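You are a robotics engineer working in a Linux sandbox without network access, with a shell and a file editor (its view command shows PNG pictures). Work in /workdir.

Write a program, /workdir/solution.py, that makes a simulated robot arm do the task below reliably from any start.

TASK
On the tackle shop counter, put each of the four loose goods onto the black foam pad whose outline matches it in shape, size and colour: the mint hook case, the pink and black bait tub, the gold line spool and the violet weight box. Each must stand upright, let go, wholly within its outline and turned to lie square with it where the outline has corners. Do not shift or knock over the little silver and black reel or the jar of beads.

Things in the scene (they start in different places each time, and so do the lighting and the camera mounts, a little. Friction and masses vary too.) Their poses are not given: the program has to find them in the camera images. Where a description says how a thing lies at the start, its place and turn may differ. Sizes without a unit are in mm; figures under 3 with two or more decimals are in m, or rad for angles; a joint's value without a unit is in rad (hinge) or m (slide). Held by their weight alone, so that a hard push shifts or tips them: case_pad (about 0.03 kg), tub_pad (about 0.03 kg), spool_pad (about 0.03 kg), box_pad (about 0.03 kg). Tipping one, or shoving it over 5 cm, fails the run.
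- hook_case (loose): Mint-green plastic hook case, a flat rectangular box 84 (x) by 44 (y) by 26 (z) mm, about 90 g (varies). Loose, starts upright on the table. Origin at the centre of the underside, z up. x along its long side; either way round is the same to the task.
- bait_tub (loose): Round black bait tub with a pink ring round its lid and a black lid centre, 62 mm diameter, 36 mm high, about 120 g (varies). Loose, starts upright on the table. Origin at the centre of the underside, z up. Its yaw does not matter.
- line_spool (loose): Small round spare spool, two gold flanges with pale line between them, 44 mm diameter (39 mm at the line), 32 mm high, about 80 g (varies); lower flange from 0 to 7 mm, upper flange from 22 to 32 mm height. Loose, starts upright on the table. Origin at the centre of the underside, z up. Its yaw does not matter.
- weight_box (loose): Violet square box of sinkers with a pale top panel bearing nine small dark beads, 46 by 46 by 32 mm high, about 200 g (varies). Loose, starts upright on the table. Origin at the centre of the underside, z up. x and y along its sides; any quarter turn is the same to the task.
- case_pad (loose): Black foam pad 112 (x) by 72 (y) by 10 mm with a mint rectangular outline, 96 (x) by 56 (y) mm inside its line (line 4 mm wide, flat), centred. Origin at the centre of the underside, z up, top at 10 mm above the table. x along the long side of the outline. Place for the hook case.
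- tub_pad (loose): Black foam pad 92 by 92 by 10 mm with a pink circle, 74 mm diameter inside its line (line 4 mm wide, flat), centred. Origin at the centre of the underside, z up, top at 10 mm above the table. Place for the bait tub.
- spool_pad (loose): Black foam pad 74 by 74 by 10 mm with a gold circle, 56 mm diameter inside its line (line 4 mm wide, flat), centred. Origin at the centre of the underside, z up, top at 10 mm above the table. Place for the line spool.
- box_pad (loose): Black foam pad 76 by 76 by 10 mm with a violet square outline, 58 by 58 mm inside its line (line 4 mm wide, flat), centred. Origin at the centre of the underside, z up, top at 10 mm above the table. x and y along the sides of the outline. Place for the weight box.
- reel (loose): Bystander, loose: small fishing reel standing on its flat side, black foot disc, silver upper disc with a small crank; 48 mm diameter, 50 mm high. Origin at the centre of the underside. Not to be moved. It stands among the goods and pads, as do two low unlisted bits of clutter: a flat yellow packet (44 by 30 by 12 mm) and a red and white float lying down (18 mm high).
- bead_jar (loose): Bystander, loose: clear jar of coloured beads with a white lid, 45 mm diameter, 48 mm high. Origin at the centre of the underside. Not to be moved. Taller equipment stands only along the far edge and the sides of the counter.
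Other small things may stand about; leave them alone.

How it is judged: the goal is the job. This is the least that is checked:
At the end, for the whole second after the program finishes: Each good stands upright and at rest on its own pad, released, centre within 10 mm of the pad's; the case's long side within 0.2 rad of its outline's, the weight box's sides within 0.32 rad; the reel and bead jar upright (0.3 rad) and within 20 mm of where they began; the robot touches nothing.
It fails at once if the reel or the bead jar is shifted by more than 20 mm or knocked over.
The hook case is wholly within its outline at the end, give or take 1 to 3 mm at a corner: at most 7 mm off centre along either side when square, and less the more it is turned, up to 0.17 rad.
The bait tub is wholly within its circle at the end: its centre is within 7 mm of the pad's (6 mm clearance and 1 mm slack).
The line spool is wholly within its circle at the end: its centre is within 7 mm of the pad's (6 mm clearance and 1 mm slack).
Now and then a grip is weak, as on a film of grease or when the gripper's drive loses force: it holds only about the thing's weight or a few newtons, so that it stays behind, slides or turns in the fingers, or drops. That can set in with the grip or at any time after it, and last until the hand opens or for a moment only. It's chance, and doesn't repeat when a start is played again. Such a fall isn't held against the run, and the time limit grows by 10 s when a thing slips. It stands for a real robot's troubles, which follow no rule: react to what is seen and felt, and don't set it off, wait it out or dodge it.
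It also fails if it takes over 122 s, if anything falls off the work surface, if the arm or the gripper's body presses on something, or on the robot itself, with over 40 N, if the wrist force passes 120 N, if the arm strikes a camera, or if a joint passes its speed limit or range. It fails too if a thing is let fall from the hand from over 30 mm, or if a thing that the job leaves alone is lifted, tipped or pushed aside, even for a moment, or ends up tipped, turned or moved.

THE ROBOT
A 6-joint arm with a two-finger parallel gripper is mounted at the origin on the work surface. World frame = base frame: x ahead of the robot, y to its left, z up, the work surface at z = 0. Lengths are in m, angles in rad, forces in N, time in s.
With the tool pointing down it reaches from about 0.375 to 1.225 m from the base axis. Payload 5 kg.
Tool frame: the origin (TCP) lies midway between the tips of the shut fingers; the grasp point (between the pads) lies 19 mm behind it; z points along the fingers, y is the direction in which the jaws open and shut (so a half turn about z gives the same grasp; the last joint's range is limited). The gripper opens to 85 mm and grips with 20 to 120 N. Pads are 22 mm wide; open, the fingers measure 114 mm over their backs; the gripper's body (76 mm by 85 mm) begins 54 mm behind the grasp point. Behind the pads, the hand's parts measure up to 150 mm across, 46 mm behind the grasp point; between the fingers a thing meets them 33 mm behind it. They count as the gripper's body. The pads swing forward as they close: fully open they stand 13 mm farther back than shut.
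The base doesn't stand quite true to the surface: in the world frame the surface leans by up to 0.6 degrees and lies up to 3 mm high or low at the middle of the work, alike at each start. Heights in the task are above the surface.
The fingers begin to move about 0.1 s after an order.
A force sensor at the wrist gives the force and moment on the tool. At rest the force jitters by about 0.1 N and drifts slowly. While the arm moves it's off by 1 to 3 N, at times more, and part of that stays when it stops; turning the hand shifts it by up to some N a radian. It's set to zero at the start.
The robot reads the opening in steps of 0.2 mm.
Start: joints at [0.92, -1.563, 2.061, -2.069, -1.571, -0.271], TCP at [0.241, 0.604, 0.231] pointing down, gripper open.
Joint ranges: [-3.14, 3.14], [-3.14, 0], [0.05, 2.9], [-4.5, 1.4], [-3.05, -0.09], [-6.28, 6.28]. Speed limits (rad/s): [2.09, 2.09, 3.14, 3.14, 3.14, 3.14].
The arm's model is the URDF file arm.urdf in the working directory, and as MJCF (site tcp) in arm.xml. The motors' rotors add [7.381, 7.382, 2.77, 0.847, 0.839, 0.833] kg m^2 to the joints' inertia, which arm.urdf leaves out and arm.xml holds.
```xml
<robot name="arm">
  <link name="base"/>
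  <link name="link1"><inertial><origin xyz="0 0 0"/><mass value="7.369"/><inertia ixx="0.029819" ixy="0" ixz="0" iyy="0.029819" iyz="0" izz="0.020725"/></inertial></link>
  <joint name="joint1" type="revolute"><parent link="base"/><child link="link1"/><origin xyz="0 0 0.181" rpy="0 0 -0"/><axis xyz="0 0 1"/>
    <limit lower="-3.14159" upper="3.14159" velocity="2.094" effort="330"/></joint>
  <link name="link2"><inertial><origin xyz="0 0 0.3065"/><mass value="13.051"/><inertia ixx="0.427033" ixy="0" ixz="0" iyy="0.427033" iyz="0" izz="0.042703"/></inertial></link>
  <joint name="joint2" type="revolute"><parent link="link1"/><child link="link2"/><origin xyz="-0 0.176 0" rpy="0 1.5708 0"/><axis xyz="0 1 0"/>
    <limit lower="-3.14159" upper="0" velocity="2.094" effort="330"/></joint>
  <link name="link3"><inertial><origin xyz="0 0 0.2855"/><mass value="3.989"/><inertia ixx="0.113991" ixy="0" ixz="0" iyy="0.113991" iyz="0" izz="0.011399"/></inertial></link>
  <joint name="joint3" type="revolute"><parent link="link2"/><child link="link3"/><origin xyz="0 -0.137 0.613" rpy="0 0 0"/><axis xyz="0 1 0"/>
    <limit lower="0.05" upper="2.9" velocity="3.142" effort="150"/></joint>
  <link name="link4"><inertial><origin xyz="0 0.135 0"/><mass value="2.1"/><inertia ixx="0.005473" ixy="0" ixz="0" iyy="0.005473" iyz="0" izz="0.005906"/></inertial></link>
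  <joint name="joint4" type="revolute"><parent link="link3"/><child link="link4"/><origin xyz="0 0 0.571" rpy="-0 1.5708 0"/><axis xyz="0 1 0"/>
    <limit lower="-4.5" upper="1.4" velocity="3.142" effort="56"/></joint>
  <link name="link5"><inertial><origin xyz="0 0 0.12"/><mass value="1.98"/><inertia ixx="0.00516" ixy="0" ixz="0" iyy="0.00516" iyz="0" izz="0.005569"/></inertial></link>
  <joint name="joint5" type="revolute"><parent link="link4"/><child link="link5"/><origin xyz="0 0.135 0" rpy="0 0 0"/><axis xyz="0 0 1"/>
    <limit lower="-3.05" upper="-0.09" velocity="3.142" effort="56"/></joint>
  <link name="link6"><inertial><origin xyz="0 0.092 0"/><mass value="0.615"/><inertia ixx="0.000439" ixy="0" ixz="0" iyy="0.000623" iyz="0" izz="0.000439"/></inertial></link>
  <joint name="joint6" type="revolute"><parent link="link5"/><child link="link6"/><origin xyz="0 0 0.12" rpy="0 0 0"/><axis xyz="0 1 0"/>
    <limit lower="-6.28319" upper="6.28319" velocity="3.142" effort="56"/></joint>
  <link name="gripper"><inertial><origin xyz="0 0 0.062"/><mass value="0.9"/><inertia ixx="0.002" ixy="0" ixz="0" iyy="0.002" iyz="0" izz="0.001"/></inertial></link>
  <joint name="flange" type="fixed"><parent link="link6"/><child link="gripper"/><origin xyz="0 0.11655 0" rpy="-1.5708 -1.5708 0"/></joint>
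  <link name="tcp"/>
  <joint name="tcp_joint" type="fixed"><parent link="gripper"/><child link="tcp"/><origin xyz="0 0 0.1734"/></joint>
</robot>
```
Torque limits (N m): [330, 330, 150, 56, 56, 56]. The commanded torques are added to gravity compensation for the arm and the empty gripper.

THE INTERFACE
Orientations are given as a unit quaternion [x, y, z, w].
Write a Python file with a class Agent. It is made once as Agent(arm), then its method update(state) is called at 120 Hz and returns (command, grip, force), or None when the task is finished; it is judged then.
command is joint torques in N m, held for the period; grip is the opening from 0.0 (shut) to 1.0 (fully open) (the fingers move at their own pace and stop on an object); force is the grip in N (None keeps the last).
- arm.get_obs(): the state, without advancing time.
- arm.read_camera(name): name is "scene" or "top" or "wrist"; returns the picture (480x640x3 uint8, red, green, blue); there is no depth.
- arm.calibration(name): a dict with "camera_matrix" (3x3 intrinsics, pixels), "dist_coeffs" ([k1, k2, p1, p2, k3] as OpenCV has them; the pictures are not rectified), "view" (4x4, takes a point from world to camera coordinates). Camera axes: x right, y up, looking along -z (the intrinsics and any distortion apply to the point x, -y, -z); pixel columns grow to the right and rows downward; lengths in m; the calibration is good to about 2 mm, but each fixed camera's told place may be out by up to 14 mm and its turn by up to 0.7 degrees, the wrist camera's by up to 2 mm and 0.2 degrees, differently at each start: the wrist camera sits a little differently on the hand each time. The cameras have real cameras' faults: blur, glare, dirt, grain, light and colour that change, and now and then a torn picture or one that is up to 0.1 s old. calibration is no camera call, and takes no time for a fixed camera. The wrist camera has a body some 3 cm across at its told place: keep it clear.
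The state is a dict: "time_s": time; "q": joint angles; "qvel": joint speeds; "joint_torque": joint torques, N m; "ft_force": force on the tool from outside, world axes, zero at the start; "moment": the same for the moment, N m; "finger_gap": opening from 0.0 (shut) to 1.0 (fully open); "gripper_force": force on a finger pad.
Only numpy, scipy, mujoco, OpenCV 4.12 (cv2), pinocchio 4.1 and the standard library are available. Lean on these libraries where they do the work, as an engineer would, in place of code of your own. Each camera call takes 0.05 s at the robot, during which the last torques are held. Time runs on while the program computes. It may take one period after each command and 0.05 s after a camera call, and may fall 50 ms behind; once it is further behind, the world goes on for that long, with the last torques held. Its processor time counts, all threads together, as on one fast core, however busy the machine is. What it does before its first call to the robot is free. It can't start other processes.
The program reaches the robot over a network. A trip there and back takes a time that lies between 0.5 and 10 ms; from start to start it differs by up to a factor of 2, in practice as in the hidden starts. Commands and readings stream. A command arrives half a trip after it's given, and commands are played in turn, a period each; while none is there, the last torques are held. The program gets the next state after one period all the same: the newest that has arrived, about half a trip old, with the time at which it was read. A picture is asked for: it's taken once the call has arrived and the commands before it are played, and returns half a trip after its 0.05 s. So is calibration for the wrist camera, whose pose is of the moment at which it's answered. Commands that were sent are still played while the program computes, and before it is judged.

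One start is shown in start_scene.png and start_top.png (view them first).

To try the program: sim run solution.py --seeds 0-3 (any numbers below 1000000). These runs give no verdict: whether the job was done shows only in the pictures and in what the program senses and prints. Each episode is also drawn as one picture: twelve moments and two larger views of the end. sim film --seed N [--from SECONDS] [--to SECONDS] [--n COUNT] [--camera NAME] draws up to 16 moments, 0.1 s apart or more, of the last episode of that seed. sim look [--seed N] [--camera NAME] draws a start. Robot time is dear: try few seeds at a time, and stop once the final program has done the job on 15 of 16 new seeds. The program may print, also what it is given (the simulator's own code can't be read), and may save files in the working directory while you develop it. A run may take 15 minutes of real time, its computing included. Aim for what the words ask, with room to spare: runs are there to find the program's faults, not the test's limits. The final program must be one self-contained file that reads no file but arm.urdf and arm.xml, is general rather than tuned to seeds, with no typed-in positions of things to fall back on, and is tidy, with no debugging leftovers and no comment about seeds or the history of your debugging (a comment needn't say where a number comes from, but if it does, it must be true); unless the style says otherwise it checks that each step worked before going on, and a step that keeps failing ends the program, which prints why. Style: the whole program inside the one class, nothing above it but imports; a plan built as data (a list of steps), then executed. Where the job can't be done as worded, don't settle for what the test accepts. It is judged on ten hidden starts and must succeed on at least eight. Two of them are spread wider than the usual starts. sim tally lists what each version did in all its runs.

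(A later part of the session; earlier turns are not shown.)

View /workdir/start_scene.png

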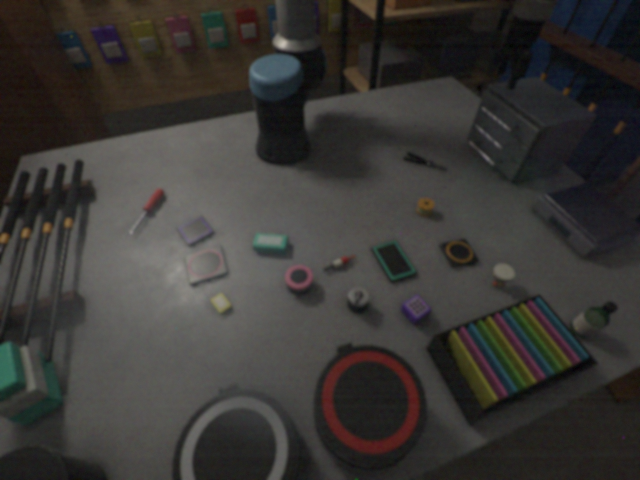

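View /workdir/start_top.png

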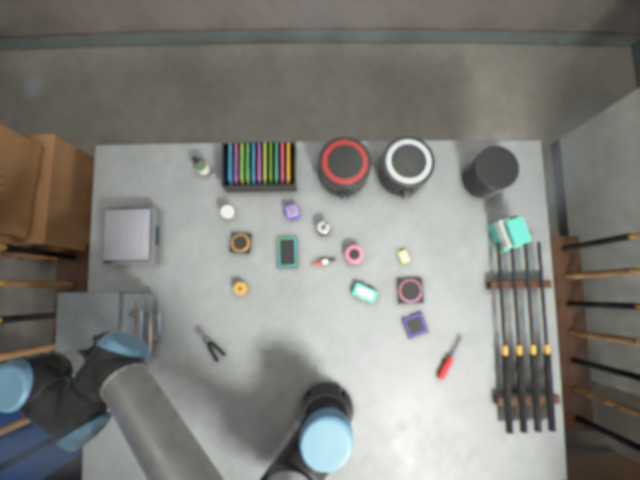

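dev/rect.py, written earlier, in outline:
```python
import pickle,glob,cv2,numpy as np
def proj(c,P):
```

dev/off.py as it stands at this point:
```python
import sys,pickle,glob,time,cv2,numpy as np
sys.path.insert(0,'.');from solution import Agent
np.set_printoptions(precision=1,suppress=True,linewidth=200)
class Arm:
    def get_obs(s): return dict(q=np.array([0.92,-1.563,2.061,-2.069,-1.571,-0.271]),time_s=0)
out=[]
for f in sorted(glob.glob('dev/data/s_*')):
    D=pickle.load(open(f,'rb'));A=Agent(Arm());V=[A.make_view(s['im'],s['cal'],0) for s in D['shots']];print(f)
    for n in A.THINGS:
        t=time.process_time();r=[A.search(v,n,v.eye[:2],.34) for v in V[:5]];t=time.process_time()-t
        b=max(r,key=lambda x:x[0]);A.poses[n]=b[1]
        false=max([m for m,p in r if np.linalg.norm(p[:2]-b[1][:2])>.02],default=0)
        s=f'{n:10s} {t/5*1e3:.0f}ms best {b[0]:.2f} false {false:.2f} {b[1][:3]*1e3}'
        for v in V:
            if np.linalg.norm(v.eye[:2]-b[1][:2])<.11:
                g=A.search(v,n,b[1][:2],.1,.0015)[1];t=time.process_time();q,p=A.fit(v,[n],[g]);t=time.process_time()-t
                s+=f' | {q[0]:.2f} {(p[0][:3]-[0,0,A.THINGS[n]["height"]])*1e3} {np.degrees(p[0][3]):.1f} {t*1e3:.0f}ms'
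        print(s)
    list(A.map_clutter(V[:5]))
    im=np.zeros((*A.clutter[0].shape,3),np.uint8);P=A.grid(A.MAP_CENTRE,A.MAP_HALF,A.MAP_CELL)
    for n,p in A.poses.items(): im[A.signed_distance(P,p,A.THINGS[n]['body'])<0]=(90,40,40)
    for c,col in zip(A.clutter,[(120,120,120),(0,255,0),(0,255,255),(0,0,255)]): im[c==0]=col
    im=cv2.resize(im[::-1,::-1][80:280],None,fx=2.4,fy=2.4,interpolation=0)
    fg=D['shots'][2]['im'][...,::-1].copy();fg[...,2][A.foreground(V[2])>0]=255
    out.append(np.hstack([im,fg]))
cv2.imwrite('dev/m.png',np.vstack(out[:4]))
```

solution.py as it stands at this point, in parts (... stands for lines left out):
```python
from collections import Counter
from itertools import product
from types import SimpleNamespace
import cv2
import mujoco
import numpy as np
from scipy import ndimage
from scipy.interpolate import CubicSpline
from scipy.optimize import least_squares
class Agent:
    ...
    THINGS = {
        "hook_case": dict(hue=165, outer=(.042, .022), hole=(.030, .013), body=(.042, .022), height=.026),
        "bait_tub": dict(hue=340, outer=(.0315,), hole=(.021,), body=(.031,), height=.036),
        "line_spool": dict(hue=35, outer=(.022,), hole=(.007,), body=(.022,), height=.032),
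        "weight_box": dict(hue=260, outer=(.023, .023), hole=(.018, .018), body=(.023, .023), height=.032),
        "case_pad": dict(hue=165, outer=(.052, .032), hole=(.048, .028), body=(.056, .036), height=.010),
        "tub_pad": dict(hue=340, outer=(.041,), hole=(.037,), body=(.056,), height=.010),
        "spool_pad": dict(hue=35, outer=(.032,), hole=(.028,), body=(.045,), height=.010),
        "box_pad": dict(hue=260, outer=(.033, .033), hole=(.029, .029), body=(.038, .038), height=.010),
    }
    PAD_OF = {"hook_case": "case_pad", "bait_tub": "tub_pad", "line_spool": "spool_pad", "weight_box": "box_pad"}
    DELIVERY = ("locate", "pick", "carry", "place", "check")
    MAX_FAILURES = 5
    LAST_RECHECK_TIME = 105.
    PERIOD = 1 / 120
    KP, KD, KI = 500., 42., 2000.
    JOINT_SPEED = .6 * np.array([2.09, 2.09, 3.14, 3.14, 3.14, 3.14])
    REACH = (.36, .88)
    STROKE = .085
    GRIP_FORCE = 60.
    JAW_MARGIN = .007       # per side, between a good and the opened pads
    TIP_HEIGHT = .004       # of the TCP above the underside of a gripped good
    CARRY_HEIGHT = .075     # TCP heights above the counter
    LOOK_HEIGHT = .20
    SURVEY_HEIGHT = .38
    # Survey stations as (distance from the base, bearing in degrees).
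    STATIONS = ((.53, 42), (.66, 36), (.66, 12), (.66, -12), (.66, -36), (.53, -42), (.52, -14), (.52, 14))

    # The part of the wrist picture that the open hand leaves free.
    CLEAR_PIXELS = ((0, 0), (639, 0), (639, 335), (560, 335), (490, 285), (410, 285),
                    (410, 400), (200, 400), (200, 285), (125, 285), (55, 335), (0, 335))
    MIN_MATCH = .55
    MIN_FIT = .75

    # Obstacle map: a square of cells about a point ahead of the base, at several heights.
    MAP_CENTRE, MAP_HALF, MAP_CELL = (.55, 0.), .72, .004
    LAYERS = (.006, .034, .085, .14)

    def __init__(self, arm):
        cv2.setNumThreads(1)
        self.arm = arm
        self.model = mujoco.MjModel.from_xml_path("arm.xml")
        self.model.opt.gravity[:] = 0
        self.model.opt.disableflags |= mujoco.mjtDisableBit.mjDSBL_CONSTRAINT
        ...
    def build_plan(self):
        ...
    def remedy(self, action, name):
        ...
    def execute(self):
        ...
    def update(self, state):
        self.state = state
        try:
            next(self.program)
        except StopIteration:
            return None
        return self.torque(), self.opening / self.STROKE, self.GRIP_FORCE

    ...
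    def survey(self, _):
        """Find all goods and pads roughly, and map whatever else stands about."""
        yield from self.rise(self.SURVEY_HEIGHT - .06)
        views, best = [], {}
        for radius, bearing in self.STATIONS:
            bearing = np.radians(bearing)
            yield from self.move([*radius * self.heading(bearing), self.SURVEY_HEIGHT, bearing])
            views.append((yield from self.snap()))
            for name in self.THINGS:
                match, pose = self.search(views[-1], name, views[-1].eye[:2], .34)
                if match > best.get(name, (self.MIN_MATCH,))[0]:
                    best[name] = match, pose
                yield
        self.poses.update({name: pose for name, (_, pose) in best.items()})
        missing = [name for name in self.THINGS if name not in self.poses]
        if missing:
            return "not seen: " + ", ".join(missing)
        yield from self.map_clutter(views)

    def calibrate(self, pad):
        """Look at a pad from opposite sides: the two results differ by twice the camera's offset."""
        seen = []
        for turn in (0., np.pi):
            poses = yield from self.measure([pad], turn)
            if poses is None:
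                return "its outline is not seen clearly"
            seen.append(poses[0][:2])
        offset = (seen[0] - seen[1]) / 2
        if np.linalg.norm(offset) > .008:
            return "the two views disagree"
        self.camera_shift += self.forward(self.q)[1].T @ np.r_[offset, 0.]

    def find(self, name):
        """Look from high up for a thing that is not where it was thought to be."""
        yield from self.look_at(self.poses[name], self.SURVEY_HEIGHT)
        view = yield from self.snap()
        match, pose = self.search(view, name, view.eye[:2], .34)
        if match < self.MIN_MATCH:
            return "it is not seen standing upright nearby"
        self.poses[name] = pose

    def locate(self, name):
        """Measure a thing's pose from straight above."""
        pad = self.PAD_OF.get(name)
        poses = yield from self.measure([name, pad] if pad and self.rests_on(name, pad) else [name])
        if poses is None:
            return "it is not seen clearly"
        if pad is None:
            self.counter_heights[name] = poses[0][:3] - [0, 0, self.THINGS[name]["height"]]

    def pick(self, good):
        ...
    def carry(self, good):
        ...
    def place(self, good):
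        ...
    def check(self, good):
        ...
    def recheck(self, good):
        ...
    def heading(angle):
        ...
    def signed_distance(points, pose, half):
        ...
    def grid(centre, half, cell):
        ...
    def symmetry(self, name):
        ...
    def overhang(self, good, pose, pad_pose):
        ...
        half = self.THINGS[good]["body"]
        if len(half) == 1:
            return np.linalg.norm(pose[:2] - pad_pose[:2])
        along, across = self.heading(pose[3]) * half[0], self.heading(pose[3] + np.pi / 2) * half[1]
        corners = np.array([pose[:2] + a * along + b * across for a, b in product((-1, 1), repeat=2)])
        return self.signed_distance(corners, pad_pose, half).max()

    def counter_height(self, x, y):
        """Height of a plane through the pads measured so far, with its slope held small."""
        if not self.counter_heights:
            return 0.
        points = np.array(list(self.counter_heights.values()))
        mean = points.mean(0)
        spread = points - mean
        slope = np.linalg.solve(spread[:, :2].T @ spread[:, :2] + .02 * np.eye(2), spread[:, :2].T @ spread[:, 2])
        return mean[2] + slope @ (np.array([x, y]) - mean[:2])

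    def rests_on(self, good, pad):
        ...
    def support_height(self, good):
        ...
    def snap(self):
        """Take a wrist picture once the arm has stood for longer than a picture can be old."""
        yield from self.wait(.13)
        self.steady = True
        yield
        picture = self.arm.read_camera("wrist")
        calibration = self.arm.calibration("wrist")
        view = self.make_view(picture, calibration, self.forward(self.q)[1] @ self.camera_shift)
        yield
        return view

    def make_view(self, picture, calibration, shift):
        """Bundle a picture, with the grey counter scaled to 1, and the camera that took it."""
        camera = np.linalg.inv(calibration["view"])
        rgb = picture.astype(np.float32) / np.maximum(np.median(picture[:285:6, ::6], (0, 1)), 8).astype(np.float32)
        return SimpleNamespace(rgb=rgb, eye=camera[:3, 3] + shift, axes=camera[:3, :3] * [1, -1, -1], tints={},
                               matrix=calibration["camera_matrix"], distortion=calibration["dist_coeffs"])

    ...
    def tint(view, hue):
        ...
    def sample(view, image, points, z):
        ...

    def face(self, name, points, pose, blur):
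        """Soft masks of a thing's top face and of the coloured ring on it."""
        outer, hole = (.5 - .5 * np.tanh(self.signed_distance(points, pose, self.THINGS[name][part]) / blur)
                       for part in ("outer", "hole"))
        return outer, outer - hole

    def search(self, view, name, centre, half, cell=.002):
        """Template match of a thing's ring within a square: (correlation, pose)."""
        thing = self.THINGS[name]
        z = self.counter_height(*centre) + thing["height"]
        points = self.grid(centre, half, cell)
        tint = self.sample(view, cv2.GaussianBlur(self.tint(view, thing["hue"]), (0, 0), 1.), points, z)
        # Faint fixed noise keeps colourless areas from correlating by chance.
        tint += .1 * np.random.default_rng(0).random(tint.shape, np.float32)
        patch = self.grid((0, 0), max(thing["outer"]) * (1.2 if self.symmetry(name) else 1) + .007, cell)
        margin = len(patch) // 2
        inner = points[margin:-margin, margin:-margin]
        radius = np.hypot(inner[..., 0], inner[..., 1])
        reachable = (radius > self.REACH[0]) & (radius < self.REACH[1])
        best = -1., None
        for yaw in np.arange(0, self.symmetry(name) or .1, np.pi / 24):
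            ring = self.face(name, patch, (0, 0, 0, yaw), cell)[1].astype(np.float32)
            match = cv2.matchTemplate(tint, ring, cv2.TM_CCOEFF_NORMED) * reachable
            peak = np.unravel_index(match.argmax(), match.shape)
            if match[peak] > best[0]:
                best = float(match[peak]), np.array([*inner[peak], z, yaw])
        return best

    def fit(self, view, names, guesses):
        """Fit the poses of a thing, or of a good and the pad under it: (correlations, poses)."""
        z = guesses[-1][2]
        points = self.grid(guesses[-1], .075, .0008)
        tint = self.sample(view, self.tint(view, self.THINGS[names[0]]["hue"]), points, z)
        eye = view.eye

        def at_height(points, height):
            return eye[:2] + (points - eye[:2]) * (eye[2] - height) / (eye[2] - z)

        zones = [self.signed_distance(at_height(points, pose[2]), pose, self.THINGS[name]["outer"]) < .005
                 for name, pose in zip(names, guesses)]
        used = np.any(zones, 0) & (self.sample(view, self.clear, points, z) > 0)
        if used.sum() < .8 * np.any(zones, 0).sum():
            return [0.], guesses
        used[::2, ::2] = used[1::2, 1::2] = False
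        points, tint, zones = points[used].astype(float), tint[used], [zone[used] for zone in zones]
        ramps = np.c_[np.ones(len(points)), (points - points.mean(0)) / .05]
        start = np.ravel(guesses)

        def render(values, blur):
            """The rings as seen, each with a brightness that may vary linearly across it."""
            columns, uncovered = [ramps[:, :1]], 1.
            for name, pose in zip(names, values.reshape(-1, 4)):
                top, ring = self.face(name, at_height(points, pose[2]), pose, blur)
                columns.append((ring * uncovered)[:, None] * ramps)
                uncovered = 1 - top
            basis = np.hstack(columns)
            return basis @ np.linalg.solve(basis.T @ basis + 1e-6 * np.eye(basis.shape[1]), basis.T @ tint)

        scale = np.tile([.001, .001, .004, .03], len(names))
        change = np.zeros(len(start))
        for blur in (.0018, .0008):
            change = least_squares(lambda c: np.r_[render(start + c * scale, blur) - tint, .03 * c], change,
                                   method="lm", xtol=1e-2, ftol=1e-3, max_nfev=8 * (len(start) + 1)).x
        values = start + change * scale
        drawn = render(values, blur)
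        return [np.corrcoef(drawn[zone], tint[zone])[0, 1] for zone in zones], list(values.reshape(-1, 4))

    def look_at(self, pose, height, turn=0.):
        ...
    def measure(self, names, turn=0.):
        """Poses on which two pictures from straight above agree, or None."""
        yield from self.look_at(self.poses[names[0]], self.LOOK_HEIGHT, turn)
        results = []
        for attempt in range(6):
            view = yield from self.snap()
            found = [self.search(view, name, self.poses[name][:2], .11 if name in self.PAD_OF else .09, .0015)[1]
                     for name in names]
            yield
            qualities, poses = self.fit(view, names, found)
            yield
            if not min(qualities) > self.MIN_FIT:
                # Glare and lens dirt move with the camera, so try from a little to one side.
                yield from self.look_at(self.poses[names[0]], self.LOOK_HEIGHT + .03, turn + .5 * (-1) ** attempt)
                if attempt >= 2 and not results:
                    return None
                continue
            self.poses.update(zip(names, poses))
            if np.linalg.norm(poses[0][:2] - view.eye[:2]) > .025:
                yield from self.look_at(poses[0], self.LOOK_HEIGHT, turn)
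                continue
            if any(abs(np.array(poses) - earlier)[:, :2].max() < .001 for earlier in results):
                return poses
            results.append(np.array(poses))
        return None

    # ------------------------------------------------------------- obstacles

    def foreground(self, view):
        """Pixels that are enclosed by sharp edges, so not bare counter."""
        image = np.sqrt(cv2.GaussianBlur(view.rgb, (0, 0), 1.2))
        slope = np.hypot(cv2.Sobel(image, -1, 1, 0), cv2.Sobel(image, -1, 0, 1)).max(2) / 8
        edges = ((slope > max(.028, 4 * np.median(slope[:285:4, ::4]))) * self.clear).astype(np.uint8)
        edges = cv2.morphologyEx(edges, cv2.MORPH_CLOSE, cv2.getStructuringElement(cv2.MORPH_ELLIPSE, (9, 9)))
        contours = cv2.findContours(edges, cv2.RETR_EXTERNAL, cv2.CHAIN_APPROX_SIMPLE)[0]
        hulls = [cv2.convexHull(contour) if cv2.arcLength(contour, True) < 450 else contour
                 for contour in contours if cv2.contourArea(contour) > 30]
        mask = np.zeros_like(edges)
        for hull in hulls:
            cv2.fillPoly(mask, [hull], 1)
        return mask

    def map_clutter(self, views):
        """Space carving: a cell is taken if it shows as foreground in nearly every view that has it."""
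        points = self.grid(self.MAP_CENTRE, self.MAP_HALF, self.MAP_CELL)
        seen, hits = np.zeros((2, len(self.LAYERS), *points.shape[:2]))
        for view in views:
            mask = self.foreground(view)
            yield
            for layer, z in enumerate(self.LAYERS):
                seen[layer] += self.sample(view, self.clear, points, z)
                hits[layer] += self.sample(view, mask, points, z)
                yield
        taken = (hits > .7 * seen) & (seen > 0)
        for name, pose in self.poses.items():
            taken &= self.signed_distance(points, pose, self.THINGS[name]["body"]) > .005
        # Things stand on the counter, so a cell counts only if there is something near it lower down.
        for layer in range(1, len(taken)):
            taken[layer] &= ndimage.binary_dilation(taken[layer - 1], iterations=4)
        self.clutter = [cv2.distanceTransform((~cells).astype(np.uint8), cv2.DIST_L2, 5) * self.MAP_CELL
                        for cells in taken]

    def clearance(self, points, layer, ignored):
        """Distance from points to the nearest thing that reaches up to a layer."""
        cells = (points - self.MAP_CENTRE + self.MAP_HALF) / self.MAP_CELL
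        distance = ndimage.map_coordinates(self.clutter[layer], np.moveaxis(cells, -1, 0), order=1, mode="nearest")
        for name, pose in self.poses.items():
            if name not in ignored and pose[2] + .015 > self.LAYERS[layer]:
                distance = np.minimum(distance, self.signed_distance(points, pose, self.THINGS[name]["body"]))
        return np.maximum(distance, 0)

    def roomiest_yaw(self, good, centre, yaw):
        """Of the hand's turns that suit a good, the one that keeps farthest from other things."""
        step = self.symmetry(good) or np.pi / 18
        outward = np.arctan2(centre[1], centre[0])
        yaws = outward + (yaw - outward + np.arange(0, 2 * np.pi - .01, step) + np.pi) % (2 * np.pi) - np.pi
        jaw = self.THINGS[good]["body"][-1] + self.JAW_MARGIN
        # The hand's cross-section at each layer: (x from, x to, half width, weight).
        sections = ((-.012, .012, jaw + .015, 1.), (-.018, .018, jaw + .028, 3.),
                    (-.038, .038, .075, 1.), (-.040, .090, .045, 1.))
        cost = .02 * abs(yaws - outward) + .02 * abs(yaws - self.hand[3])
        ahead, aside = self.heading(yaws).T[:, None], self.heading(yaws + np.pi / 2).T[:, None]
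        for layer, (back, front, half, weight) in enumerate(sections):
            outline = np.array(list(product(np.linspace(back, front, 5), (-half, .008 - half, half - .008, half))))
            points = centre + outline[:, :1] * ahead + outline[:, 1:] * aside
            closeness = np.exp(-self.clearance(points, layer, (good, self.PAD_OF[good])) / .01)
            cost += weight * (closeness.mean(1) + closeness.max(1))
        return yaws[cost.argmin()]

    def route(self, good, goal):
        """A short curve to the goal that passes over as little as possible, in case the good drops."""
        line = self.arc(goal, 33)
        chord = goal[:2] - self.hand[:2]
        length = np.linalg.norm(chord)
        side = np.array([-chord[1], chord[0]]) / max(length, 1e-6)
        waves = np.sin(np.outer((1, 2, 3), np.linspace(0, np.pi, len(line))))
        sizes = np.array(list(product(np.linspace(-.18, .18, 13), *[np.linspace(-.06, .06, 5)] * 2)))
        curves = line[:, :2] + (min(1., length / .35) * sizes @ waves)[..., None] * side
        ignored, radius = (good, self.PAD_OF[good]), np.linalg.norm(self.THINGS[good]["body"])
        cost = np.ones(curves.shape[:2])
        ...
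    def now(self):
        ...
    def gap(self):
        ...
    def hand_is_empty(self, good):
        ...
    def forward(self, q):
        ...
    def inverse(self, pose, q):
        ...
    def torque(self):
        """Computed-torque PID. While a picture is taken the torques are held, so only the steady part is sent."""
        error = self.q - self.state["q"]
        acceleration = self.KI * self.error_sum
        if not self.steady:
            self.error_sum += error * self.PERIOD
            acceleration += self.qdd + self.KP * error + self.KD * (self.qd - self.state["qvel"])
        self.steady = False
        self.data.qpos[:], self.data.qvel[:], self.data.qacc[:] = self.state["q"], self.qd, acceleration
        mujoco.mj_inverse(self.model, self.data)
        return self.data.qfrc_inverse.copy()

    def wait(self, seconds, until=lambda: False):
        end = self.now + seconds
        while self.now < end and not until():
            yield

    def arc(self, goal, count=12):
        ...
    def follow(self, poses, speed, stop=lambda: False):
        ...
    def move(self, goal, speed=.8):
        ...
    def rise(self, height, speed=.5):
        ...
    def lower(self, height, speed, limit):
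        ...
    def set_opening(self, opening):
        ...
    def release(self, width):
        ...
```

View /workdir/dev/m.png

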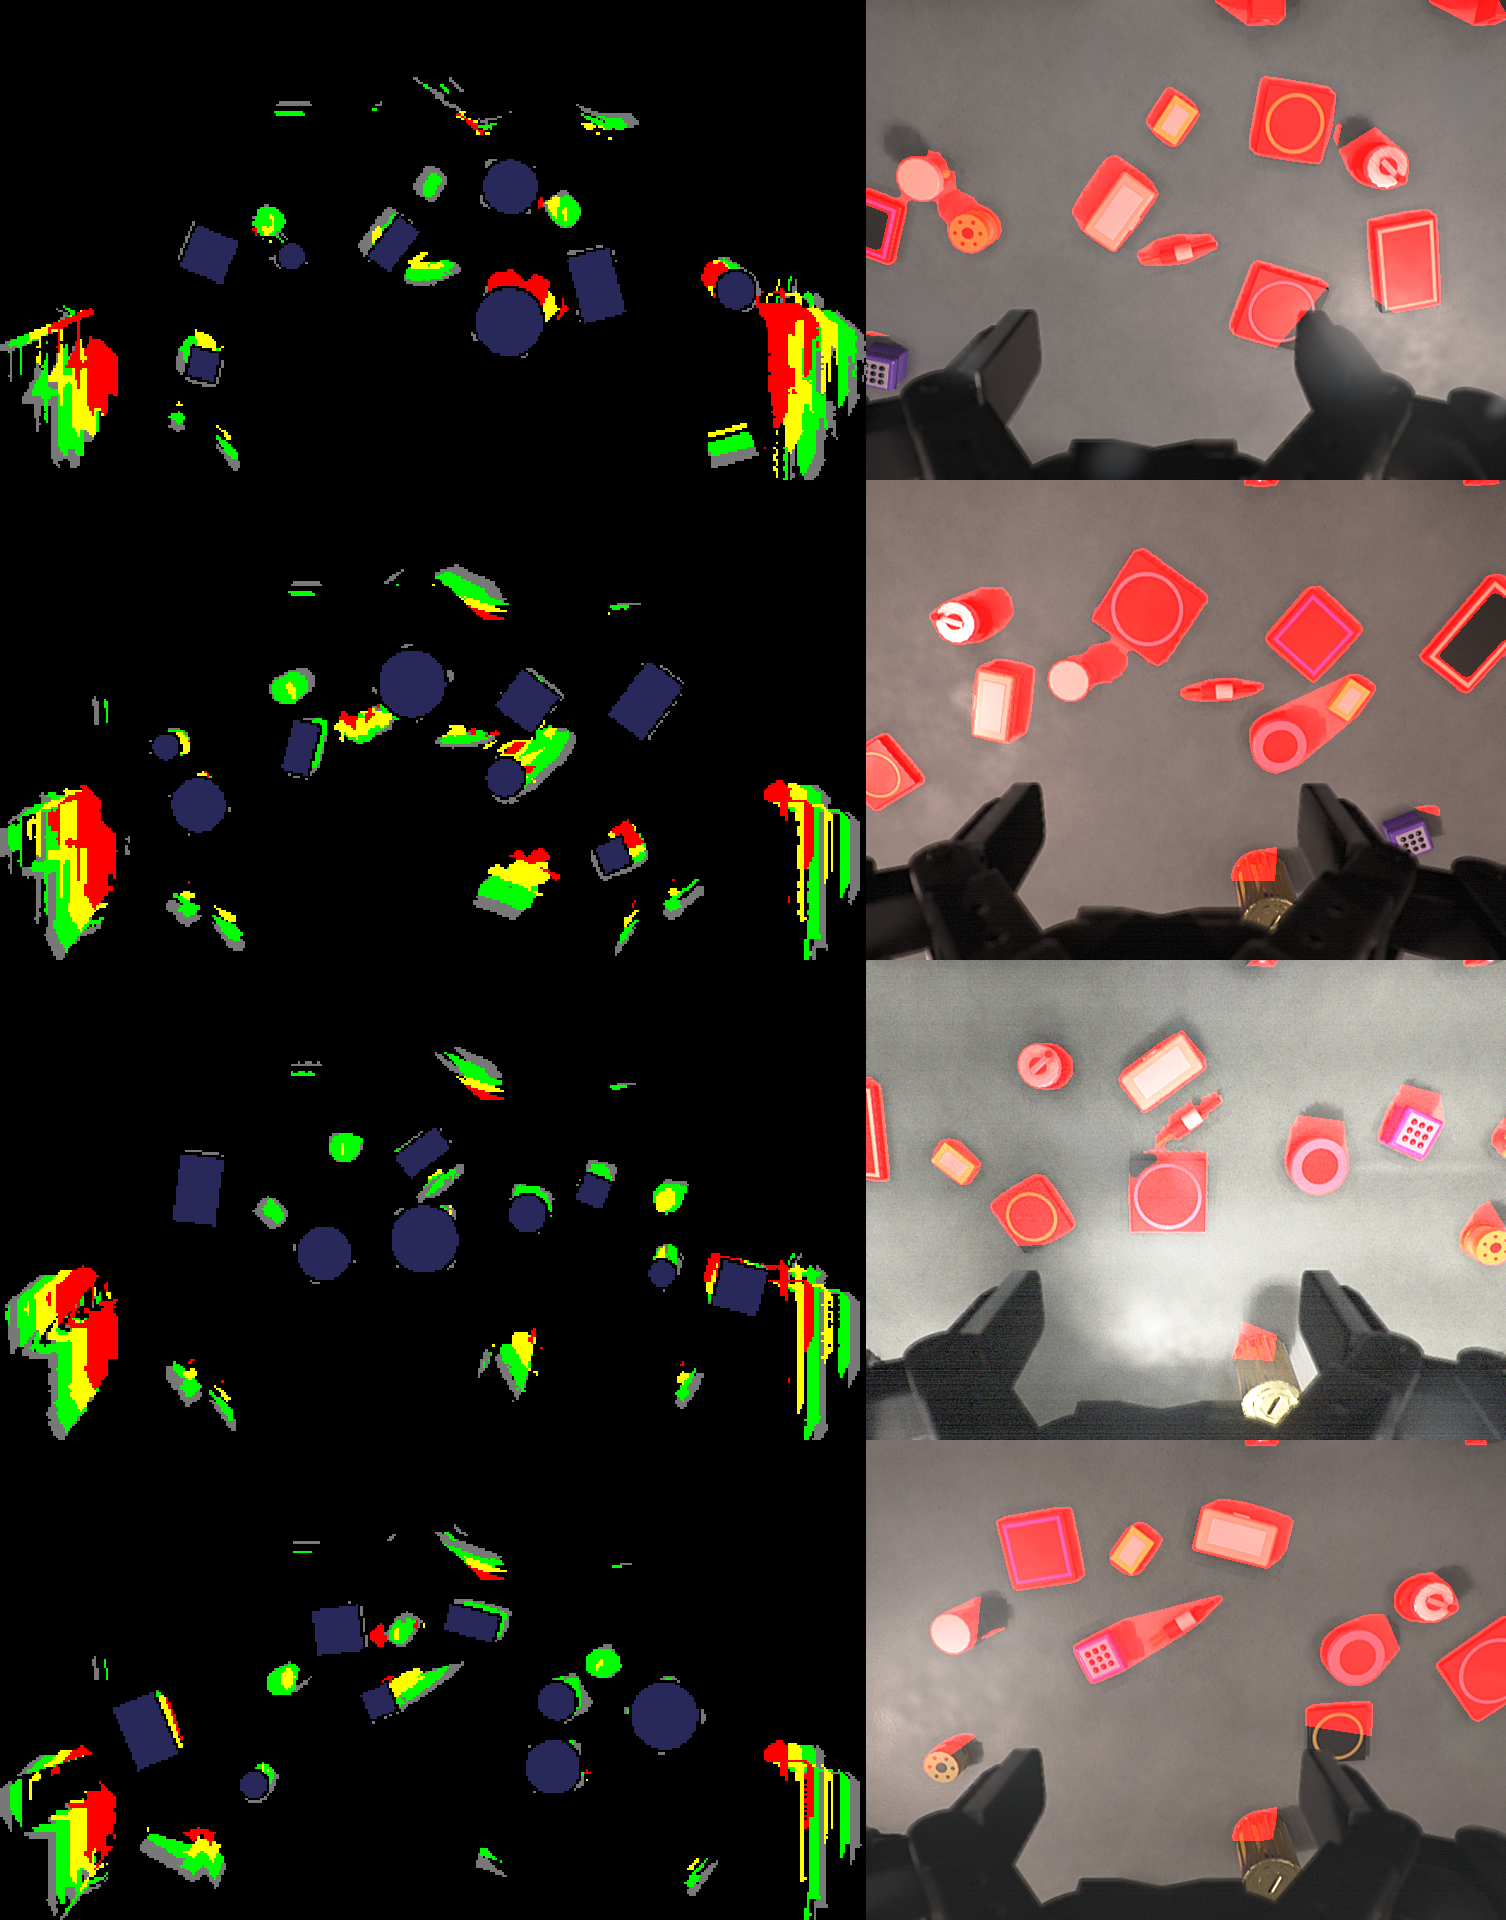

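```bash
cd /workdir; cat > dev/ed1.py <<'E'
s=open('solution.py').read()
def between(a,b,new):
    global s
    i=s.index(a);j=s.index(b,i);s=s[:i]+new+s[j:]
between('    def search(','    def fit(','''    def search(self, view, name, centre, half, cell=.002):
        """Template match of a thing's ring on each patch of its colour in a square: (correlation, pose)."""
        thing = self.THINGS[name]
        z = self.counter_height(*centre) + thing["height"]
        patch = self.grid((0, 0), np.linalg.norm(thing["outer"]) + .006, cell)
        margin = len(patch) // 2
        points = self.grid(centre, half, cell)
        tint = self.sample(view, cv2.GaussianBlur(self.tint(view, thing["hue"]), (0, 0), 1.), points, z)
        blobs = cv2.connectedComponentsWithStats(cv2.dilate((tint > .13).astype(np.uint8), None))[2][1:]
        blobs = [blob for blob in blobs[np.argsort(-blobs[:, 4])][:6] if blob[4] * cell ** 2 > 3e-4]
        # Faint fixed noise keeps colourless areas from correlating by chance.
        tint = np.pad(tint, margin)
        tint += .1 * np.random.default_rng(0).random(tint.shape, np.float32)
        best = 0., None
        for yaw in np.arange(0, self.symmetry(name) or .1, np.pi / 24):
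            ring = self.face(name, patch, (0, 0, 0, yaw), cell)[1].astype(np.float32)
            for left, top, width, height, _ in blobs:
                window = tint[top:top + height + 2 * margin, left:left + width + 2 * margin]
                _, match, _, (column, row) = cv2.minMaxLoc(cv2.matchTemplate(window, ring, cv2.TM_CCOEFF_NORMED))
                position = points[top + row, left + column]
                if match > best[0] and self.REACH[0] < np.hypot(*position) < self.REACH[1]:
                    best = match, np.array([*position, z, yaw])
        return best

''')
between('    def foreground(','    def clearance(','''    def foreground(self, view):
        """Masks of what is unlike both the counter and its shadows, and of all that has sharp edges."""
        rgb = cv2.GaussianBlur(view.rgb, (0, 0), 1.2)
        grey, chroma = cv2.transform(rgb, np.full((1, 3), 1 / 3)), np.ptp(np.array(cv2.split(rgb)), axis=0)
        coarse = cv2.medianBlur(cv2.convertScaleAbs(grey[::8, ::8], alpha=100), 21)
        ratio = grey / (cv2.resize(coarse, grey.shape[::-1]) / 100 + .01)
        root = np.sqrt(grey)
        slope = cv2.magnitude(cv2.Sobel(root, -1, 1, 0), cv2.Sobel(root, -1, 0, 1)) / 8
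        edges = (slope > max(.022, 4 * np.median(slope[:285:4, ::4]))) * self.clear
        near_edge = cv2.dilate(edges, np.ones((9, 9))) > 0
        unlike = ((chroma > .25) | near_edge & ((ratio < .42) | (ratio > 1.25))) * self.clear
        return [cv2.morphologyEx(mask, cv2.MORPH_CLOSE, np.ones((size, size))) for mask, size in ((unlike, 7), (edges, 17))]

    def roundness(self, view, points):
        """For each cell, how much of a rim like the jar's or the reel's shows round it, and whether it is in view."""
        cell = points[1, 0, 0] - points[0, 0, 0]
        root = cv2.GaussianBlur(np.sqrt(view.rgb[..., 1]), (0, 0), 1.)
        patch = self.grid((0, 0), self.RIM_RADIUS + .006, cell)
        rim = np.exp(-(self.signed_distance(patch, (0, 0), [self.RIM_RADIUS]) / .0025) ** 2)
        twice = 2 * np.arctan2(patch[..., 1], patch[..., 0])
        flat = self.sample(view, root, points, self.RIM_HEIGHT)
        dx, dy = cv2.Sobel(flat, -1, 0, 1), cv2.Sobel(flat, -1, 1, 0)
        power = dx * dx + dy * dy + .03
        score = (cv2.filter2D((dx * dx - dy * dy) / power, -1, rim * np.cos(twice))
                 + cv2.filter2D(2 * dx * dy / power, -1, rim * np.sin(twice))) / rim.sum()
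        seen = cv2.erode(self.sample(view, self.clear, points, self.RIM_HEIGHT), np.ones(patch.shape[:2]))
        return score * seen, seen

    def map_clutter(self, views):
        """Map low clutter, the reel and the jar, and tall equipment, as a distance field per layer.

        A cell is taken if it shows as foreground in nearly every view that has it.
        """
        points = self.grid(self.MAP_CENTRE, self.MAP_HALF, self.MAP_CELL)
        seen, hits = np.zeros((2, len(self.LAYERS), *points.shape[:2]), np.float32)
        for view in views:
            unlike, edges = self.foreground(view)
            yield from self.hold()
            for layer, mask in ((0, unlike), (2, edges), (3, edges)):
                in_view, hit = cv2.split(self.sample(view, cv2.merge([self.clear, mask]), points, self.LAYERS[layer]))
                seen[layer] += in_view
                hits[layer] += hit
            score, in_view = self.roundness(view, points)
            seen[1] += in_view
            hits[1] += score
            yield from self.hold()
        known = np.min([self.signed_distance(points, pose, self.THINGS[name]["body"])
                        for name, pose in self.poses.items()], 0)
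        taken = (hits > .7 * seen) & (seen > 0) & (known > .008)

        rims = hits[1] / (seen[1] + .5) * (known > .015)
        taken[1] = False
        for _ in ("reel", "bead_jar"):
            centre = points[np.unravel_index(rims.argmax(), rims.shape)]
            distance = self.signed_distance(points, centre, [self.RIM_RADIUS + .003])
            taken[1] |= distance < 0
            rims[distance < .02] = 0
        taken[0] |= taken[1]
        # Only large patches high up are equipment; small ones are left over from the low things.
        for cells in taken[2:]:
            cells &= known > .02
            labels = ndimage.label(cells)[0]
            cells &= (np.bincount(labels.ravel()) * self.MAP_CELL ** 2 > .0025)[labels]
        self.clutter = [cv2.distanceTransform((~cells).astype(np.uint8), cv2.DIST_L2, 5) * self.MAP_CELL
                        for cells in taken]

''')
s=s.replace('''(.55, 0.), .72, .004
    LAYERS = (.006, .034, .085, .14)
''','''(.55, 0.), .72, .003
    LAYERS = (.008, .034, .085, .14)
    RIM_RADIUS, RIM_HEIGHT = .022, .044     # between the jar's lid and the reel's upper disc
''')
s=s.replace('''            if name not in ignored and pose[2] + .015 > self.LAYERS[layer]:''','''            if name not in ignored and self.THINGS[name]["height"] + .01 > self.LAYERS[layer]:''')
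s=s.replace('''    def wait(self''','''    def hold(self):
        """Leave the arm on its steady torques, ahead of a picture or a long computation."""
        yield
        self.steady = True
        yield

    def wait(self''')
s=s.replace("While a picture is taken the torques are held, so only the steady part is sent.","Torques that are going to be held for long get only the integral part.")
between('        self.steady = True\n        yield\n        picture','    def make_view','''        yield from self.hold()
        picture = self.arm.read_camera("wrist")
        view = self.make_view(picture, self.arm.calibration("wrist"), self.forward(self.q)[1] @ self.camera_shift)
        yield from self.hold()
        return view

''')
between('            for name in self.THINGS:\n                match','    def calibrate','''            for name in self.THINGS:
                match, pose = self.search(views[-1], name, views[-1].eye[:2], .30)
                if match > best.get(name, (self.MIN_MATCH,))[0]:
                    best[name] = match, pose, views[-1]
                yield from self.hold()
        for name, (_, pose, view) in best.items():
            self.poses[name] = pose
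            if name not in self.PAD_OF:
                poses = self.fit(view, [name], [pose])
                if poses:
                    self.note([name], poses)
                yield from self.hold()
        missing = [name for name in self.THINGS if name not in self.poses]
        if missing:
            return "not seen: " + ", ".join(missing)
        yield from self.map_clutter(views)

''')
s=s.replace("view.eye[:2], .34)","view.eye[:2], .30)")
s=s.replace('''        if pad is None:
            self.counter_heights[name] = poses[0][:3] - [0, 0, self.THINGS[name]["height"]]
''','')
s=s.replace('''    def counter_height(''','''    def note(self, names, poses):
        """Keep measured poses; a pad's also tells the height of the counter there."""
        for name, pose in zip(names, poses):
            self.poses[name] = pose.copy()
            if name not in self.PAD_OF:
                self.counter_heights[name] = pose[:3] - [0, 0, self.THINGS[name]["height"]]

    def counter_height(''')
s=s.replace("under it: (correlations, poses).","under it; None if the fit is poor.").replace("return [0.], guesses","return None")
s=s.replace('''        return [np.corrcoef(drawn[zone], tint[zone])[0, 1] for zone in zones], list(values.reshape(-1, 4))
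''','''        quality = min(np.corrcoef(drawn[zone], tint[zone])[0, 1] for zone in zones)
        if quality > self.MIN_FIT and abs(values - start)[2::4].max() < .025:
            return list(values.reshape(-1, 4))
        return None
''')
between('            found = [self.search','            if np.linalg.norm(poses[0][:2] - view','''            found = [self.search(view, name, self.poses[name][:2], .09)[1] for name in names]
            yield from self.hold()
            poses = None if any(pose is None for pose in found) else self.fit(view, names, found)
            yield
            if poses is None:
                if attempt >= 2 and not results:
                    return None
                # Glare and lens dirt move with the camera, so try from a little to one side.
                yield from self.look_at(self.poses[names[0]], self.LOOK_HEIGHT + .03, turn + .5 * (-1) ** attempt)
                continue
            self.note(names, poses)
''')
s=s.replace("MIN_FIT = .75","MIN_FIT = .8")
open('solution.py','w').write(s)
E
python dev/ed1.py; cat > dev/off.py <<'E'
import sys,pickle,glob,time,cv2,numpy as np
sys.path.insert(0,'.');sys.path.insert(0,'dev');from solution import Agent
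np.set_printoptions(precision=1,suppress=True,linewidth=200)
class Arm:
    def get_obs(s): return dict(q=np.array([0.92,-1.563,2.061,-2.069,-1.571,-0.271]),time_s=0)
def draw(A):
    im=np.zeros((*A.clutter[0].shape,3),np.uint8);P=A.grid(A.MAP_CENTRE,A.MAP_HALF,A.MAP_CELL)
    for n,p in A.poses.items(): im[A.signed_distance(P,p,A.THINGS[n]['body'])<0]=(120,60,60)
    for c,col in zip(A.clutter,[(150,150,150),(0,255,0),(0,255,255),(0,0,255)]): im[c==0]=col
    return cv2.resize(im[::-1,::-1][120:360],None,fx=1.5,fy=1.5,interpolation=0)
if __name__=='__main__':
  out=[]
  for f in sorted(glob.glob('dev/data/s_*')):
    D=pickle.load(open(f,'rb'));A=Agent(Arm());V=[A.make_view(s['im'],s['cal'],0) for s in D['shots']];print(f)
    for n in A.THINGS:
        t=time.process_time();r=[A.search(v,n,v.eye[:2],.30) for v in V[:5]];t=time.process_time()-t
        b=max(r,key=lambda x:x[0]);A.poses[n]=b[1]
        fl=max([(m,tuple(p),i) for i,(m,p) in enumerate(r) if p is not None and np.linalg.norm(p[:2]-b[1][:2])>.02],default=(0,None,0))
        print(f'{n:10s} {t/5*1e3:.0f}ms best {b[0]:.2f} false {fl[0]:.2f} {b[1][:3]*1e3}',(np.array(fl[1])*1e3,A.fit(V[fl[2]],[n],[np.array(fl[1])])) if fl[0]>.5 else '')
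    t=time.process_time();list(A.map_clutter(V[:5]));print('map',time.process_time()-t)
    top=cv2.remap(D['top']['im'],__import__('rect').proj(D['top']['cal'],np.dstack([A.grid(A.MAP_CENTRE,A.MAP_HALF,A.MAP_CELL),np.full((481,481),.02)])),None,1)
    out.append(np.hstack([draw(A),cv2.resize(top[::-1,::-1,::-1][120:360],None,fx=1.5,fy=1.5)]))
  cv2.imwrite('dev/m.png',np.vstack(out))
  # cabinet handle
  from rect import back
  D=pickle.load(open(sorted(glob.glob('dev/data/s_*'))[0],'rb'));c=D['shots'][0]['cal'];c0=dict(c,view=np.array([[0.9291,-0.3697,0.0001,-0.0088],[0.3555,0.8933,-0.2751,-0.5888],[0.1016,0.2556,0.9614,-0.5567],[0,0,0,1]]))
  for z in(.1,.13,.16,.19): print(back(c,(48,132),z)*1e3,back(c0,(548,238),z)*1e3)
E
OMP_NUM_THREADS=1 python dev/off.py
```

View /workdir/dev/m.png

```text
dev/data/s_1799222908.16.pkl
hook_case  65ms best 0.95 false 0.38 [545.4  65.9  26. ] 
bait_tub   25ms best 0.98 false 0.29 [ 468.4 -503.7   36. ] 
line_spool 23ms best 0.96 false 0.74 [525.1 236.6  32. ] (array([641.6,  -5.7,  32. ,   0. ]), None)
weight_box 26ms best 0.92 false 0.00 [344.7 383.4  32. ] 
case_pad   65ms best 0.86 false 0.31 [ 476.4 -271.7   10. ] 
tub_pad    25ms best 0.94 false 0.00 [ 415.6 -125.7   10. ] 
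spool_pad  20ms best 0.98 false 0.15 [ 641.4 -128.1   10. ] 
box_pad    57ms best 0.95 false 0.00 [528.7 373.4  10. ] 
map 1.4645536590000003
dev/data/s_1799222997.46.pkl
hook_case  53ms best 0.94 false 0.39 [506.3 221.7  26. ] 
bait_tub   27ms best 0.97 false 0.24 [ 456.8 -118.8   36. ] 
line_spool 30ms best 0.96 false 0.72 [507.4 446.4  32. ] (array([ 513.5, -198.2,   32. ,    0. ]), None)
weight_box 46ms best 0.89 false 0.39 [ 327.1 -298.8   32. ] 
case_pad   97ms best 0.91 false 0.33 [ 584.8 -352.8   10. ] 
tub_pad    34ms best 0.97 false 0.24 [613.5  35.8  10. ] 
spool_pad  27ms best 0.97 false 0.17 [410.3 391.7  10. ] 
box_pad    52ms best 0.93 false 0.18 [ 583.1 -154.8   10. ] 
map 1.5960354810000004
dev/data/s_1799223074.37.pkl
hook_case  81ms best 0.95 false 0.34 [631.5  17.9  26. ] 
bait_tub   31ms best 0.97 false 0.24 [ 529.1 -156.8   36. ] 
line_spool 26ms best 0.97 false 0.67 [ 429.1 -380.8   32. ] (array([529.5, 276.4,  32. ,   0. ]), None)
weight_box 41ms best 0.95 false 0.00 [ 566.9 -266.9   32. ] 
case_pad   79ms best 0.90 false 0.32 [569.5 392.4  10. ] 
tub_pad    24ms best 0.94 false 0.15 [486.9  15.1  10. ] 
spool_pad  22ms best 0.95 false 0.10 [463.5 182.4  10. ] 
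box_pad    41ms best 0.92 false 0.32 [ 405.1 -506.8   10. ] 
map 1.755968116
dev/data/s_1799223159.84.pkl
hook_case  88ms best 0.96 false 0.37 [646.8 -62.9  26. ] 
bait_tub   34ms best 0.98 false 0.02 [ 516.8 -204.9   36. ] 
line_spool 34ms best 0.95 false 0.68 [378.3 299.8  32. ] (array([630.8,  41.1,  32. ,   0. ]), None)
weight_box 51ms best 0.92 false 0.23 [516.3  91.8  32. ] 
case_pad   109ms best 0.85 false 0.31 [467.4 480.4  10. ] 
tub_pad    38ms best 0.94 false 0.15 [ 492.8 -384.9   10. ] 
spool_pad  24ms best 0.97 false 0.16 [ 407.1 -198.7   10. ] 
box_pad    65ms best 0.95 false 0.00 [635.5 160.   10. ] 
map 1.5337788009999986
dev/data/s_1799223242.59.pkl
hook_case  59ms best 0.94 false 0.00 [391.4 376.5  26. ] 
bait_tub   33ms best 0.98 false 0.00 [551.6  64.   36. ] 
line_spool 36ms best 0.94 false 0.68 [671.6  74.   32. ] (array([ 539.1, -260.9,   32. ,    0. ]), None)
weight_box 52ms best 0.92 false 0.00 [ 628.9 -156.9   32. ] 
case_pad   72ms best 0.80 false 0.00 [405.4 490.5  10. ] 
tub_pad    25ms best 0.96 false 0.00 [485.6 -48.   10. ] 
spool_pad  25ms best 0.97 false 0.16 [ 601.1 -356.9   10. ] 
box_pad    49ms best 0.93 false 0.34 [ 479.1 -386.9   10. ] 
map 1.9743965100000018
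dev/data/s_1799223324.00.pkl
hook_case  79ms best 0.94 false 0.00 [423.6  24.   26. ] 
bait_tub   34ms best 0.98 false 0.33 [612.3 183.8  36. ] 
line_spool 30ms best 0.95 false 0.69 [529.4 422.5  32. ] (array([531.6, 240. ,  32. ,   0. ]), None)
weight_box 47ms best 0.93 false 0.00 [ 411.  -308.9   32. ] 
case_pad   87ms best 0.95 false 0.00 [553.6 -66.   10. ] 
tub_pad    26ms best 0.94 false 0.15 [412.3 421.8  10. ] 
spool_pad  25ms best 0.99 false 0.13 [560.3  67.8  10. ] 
box_pad    45ms best 0.89 false 0.22 [ 538.8 -476.9   10. ] 
map 1.6074339050000006
[333.7 591.1 100. ] [385.2 537.7 100. ]
[346.3 577.7 130. ] [373.  551.7 130. ]
[358.9 564.3 160. ] [360.8 565.7 160. ]
[371.5 551.  190. ] [348.6 579.7 190. ]
```

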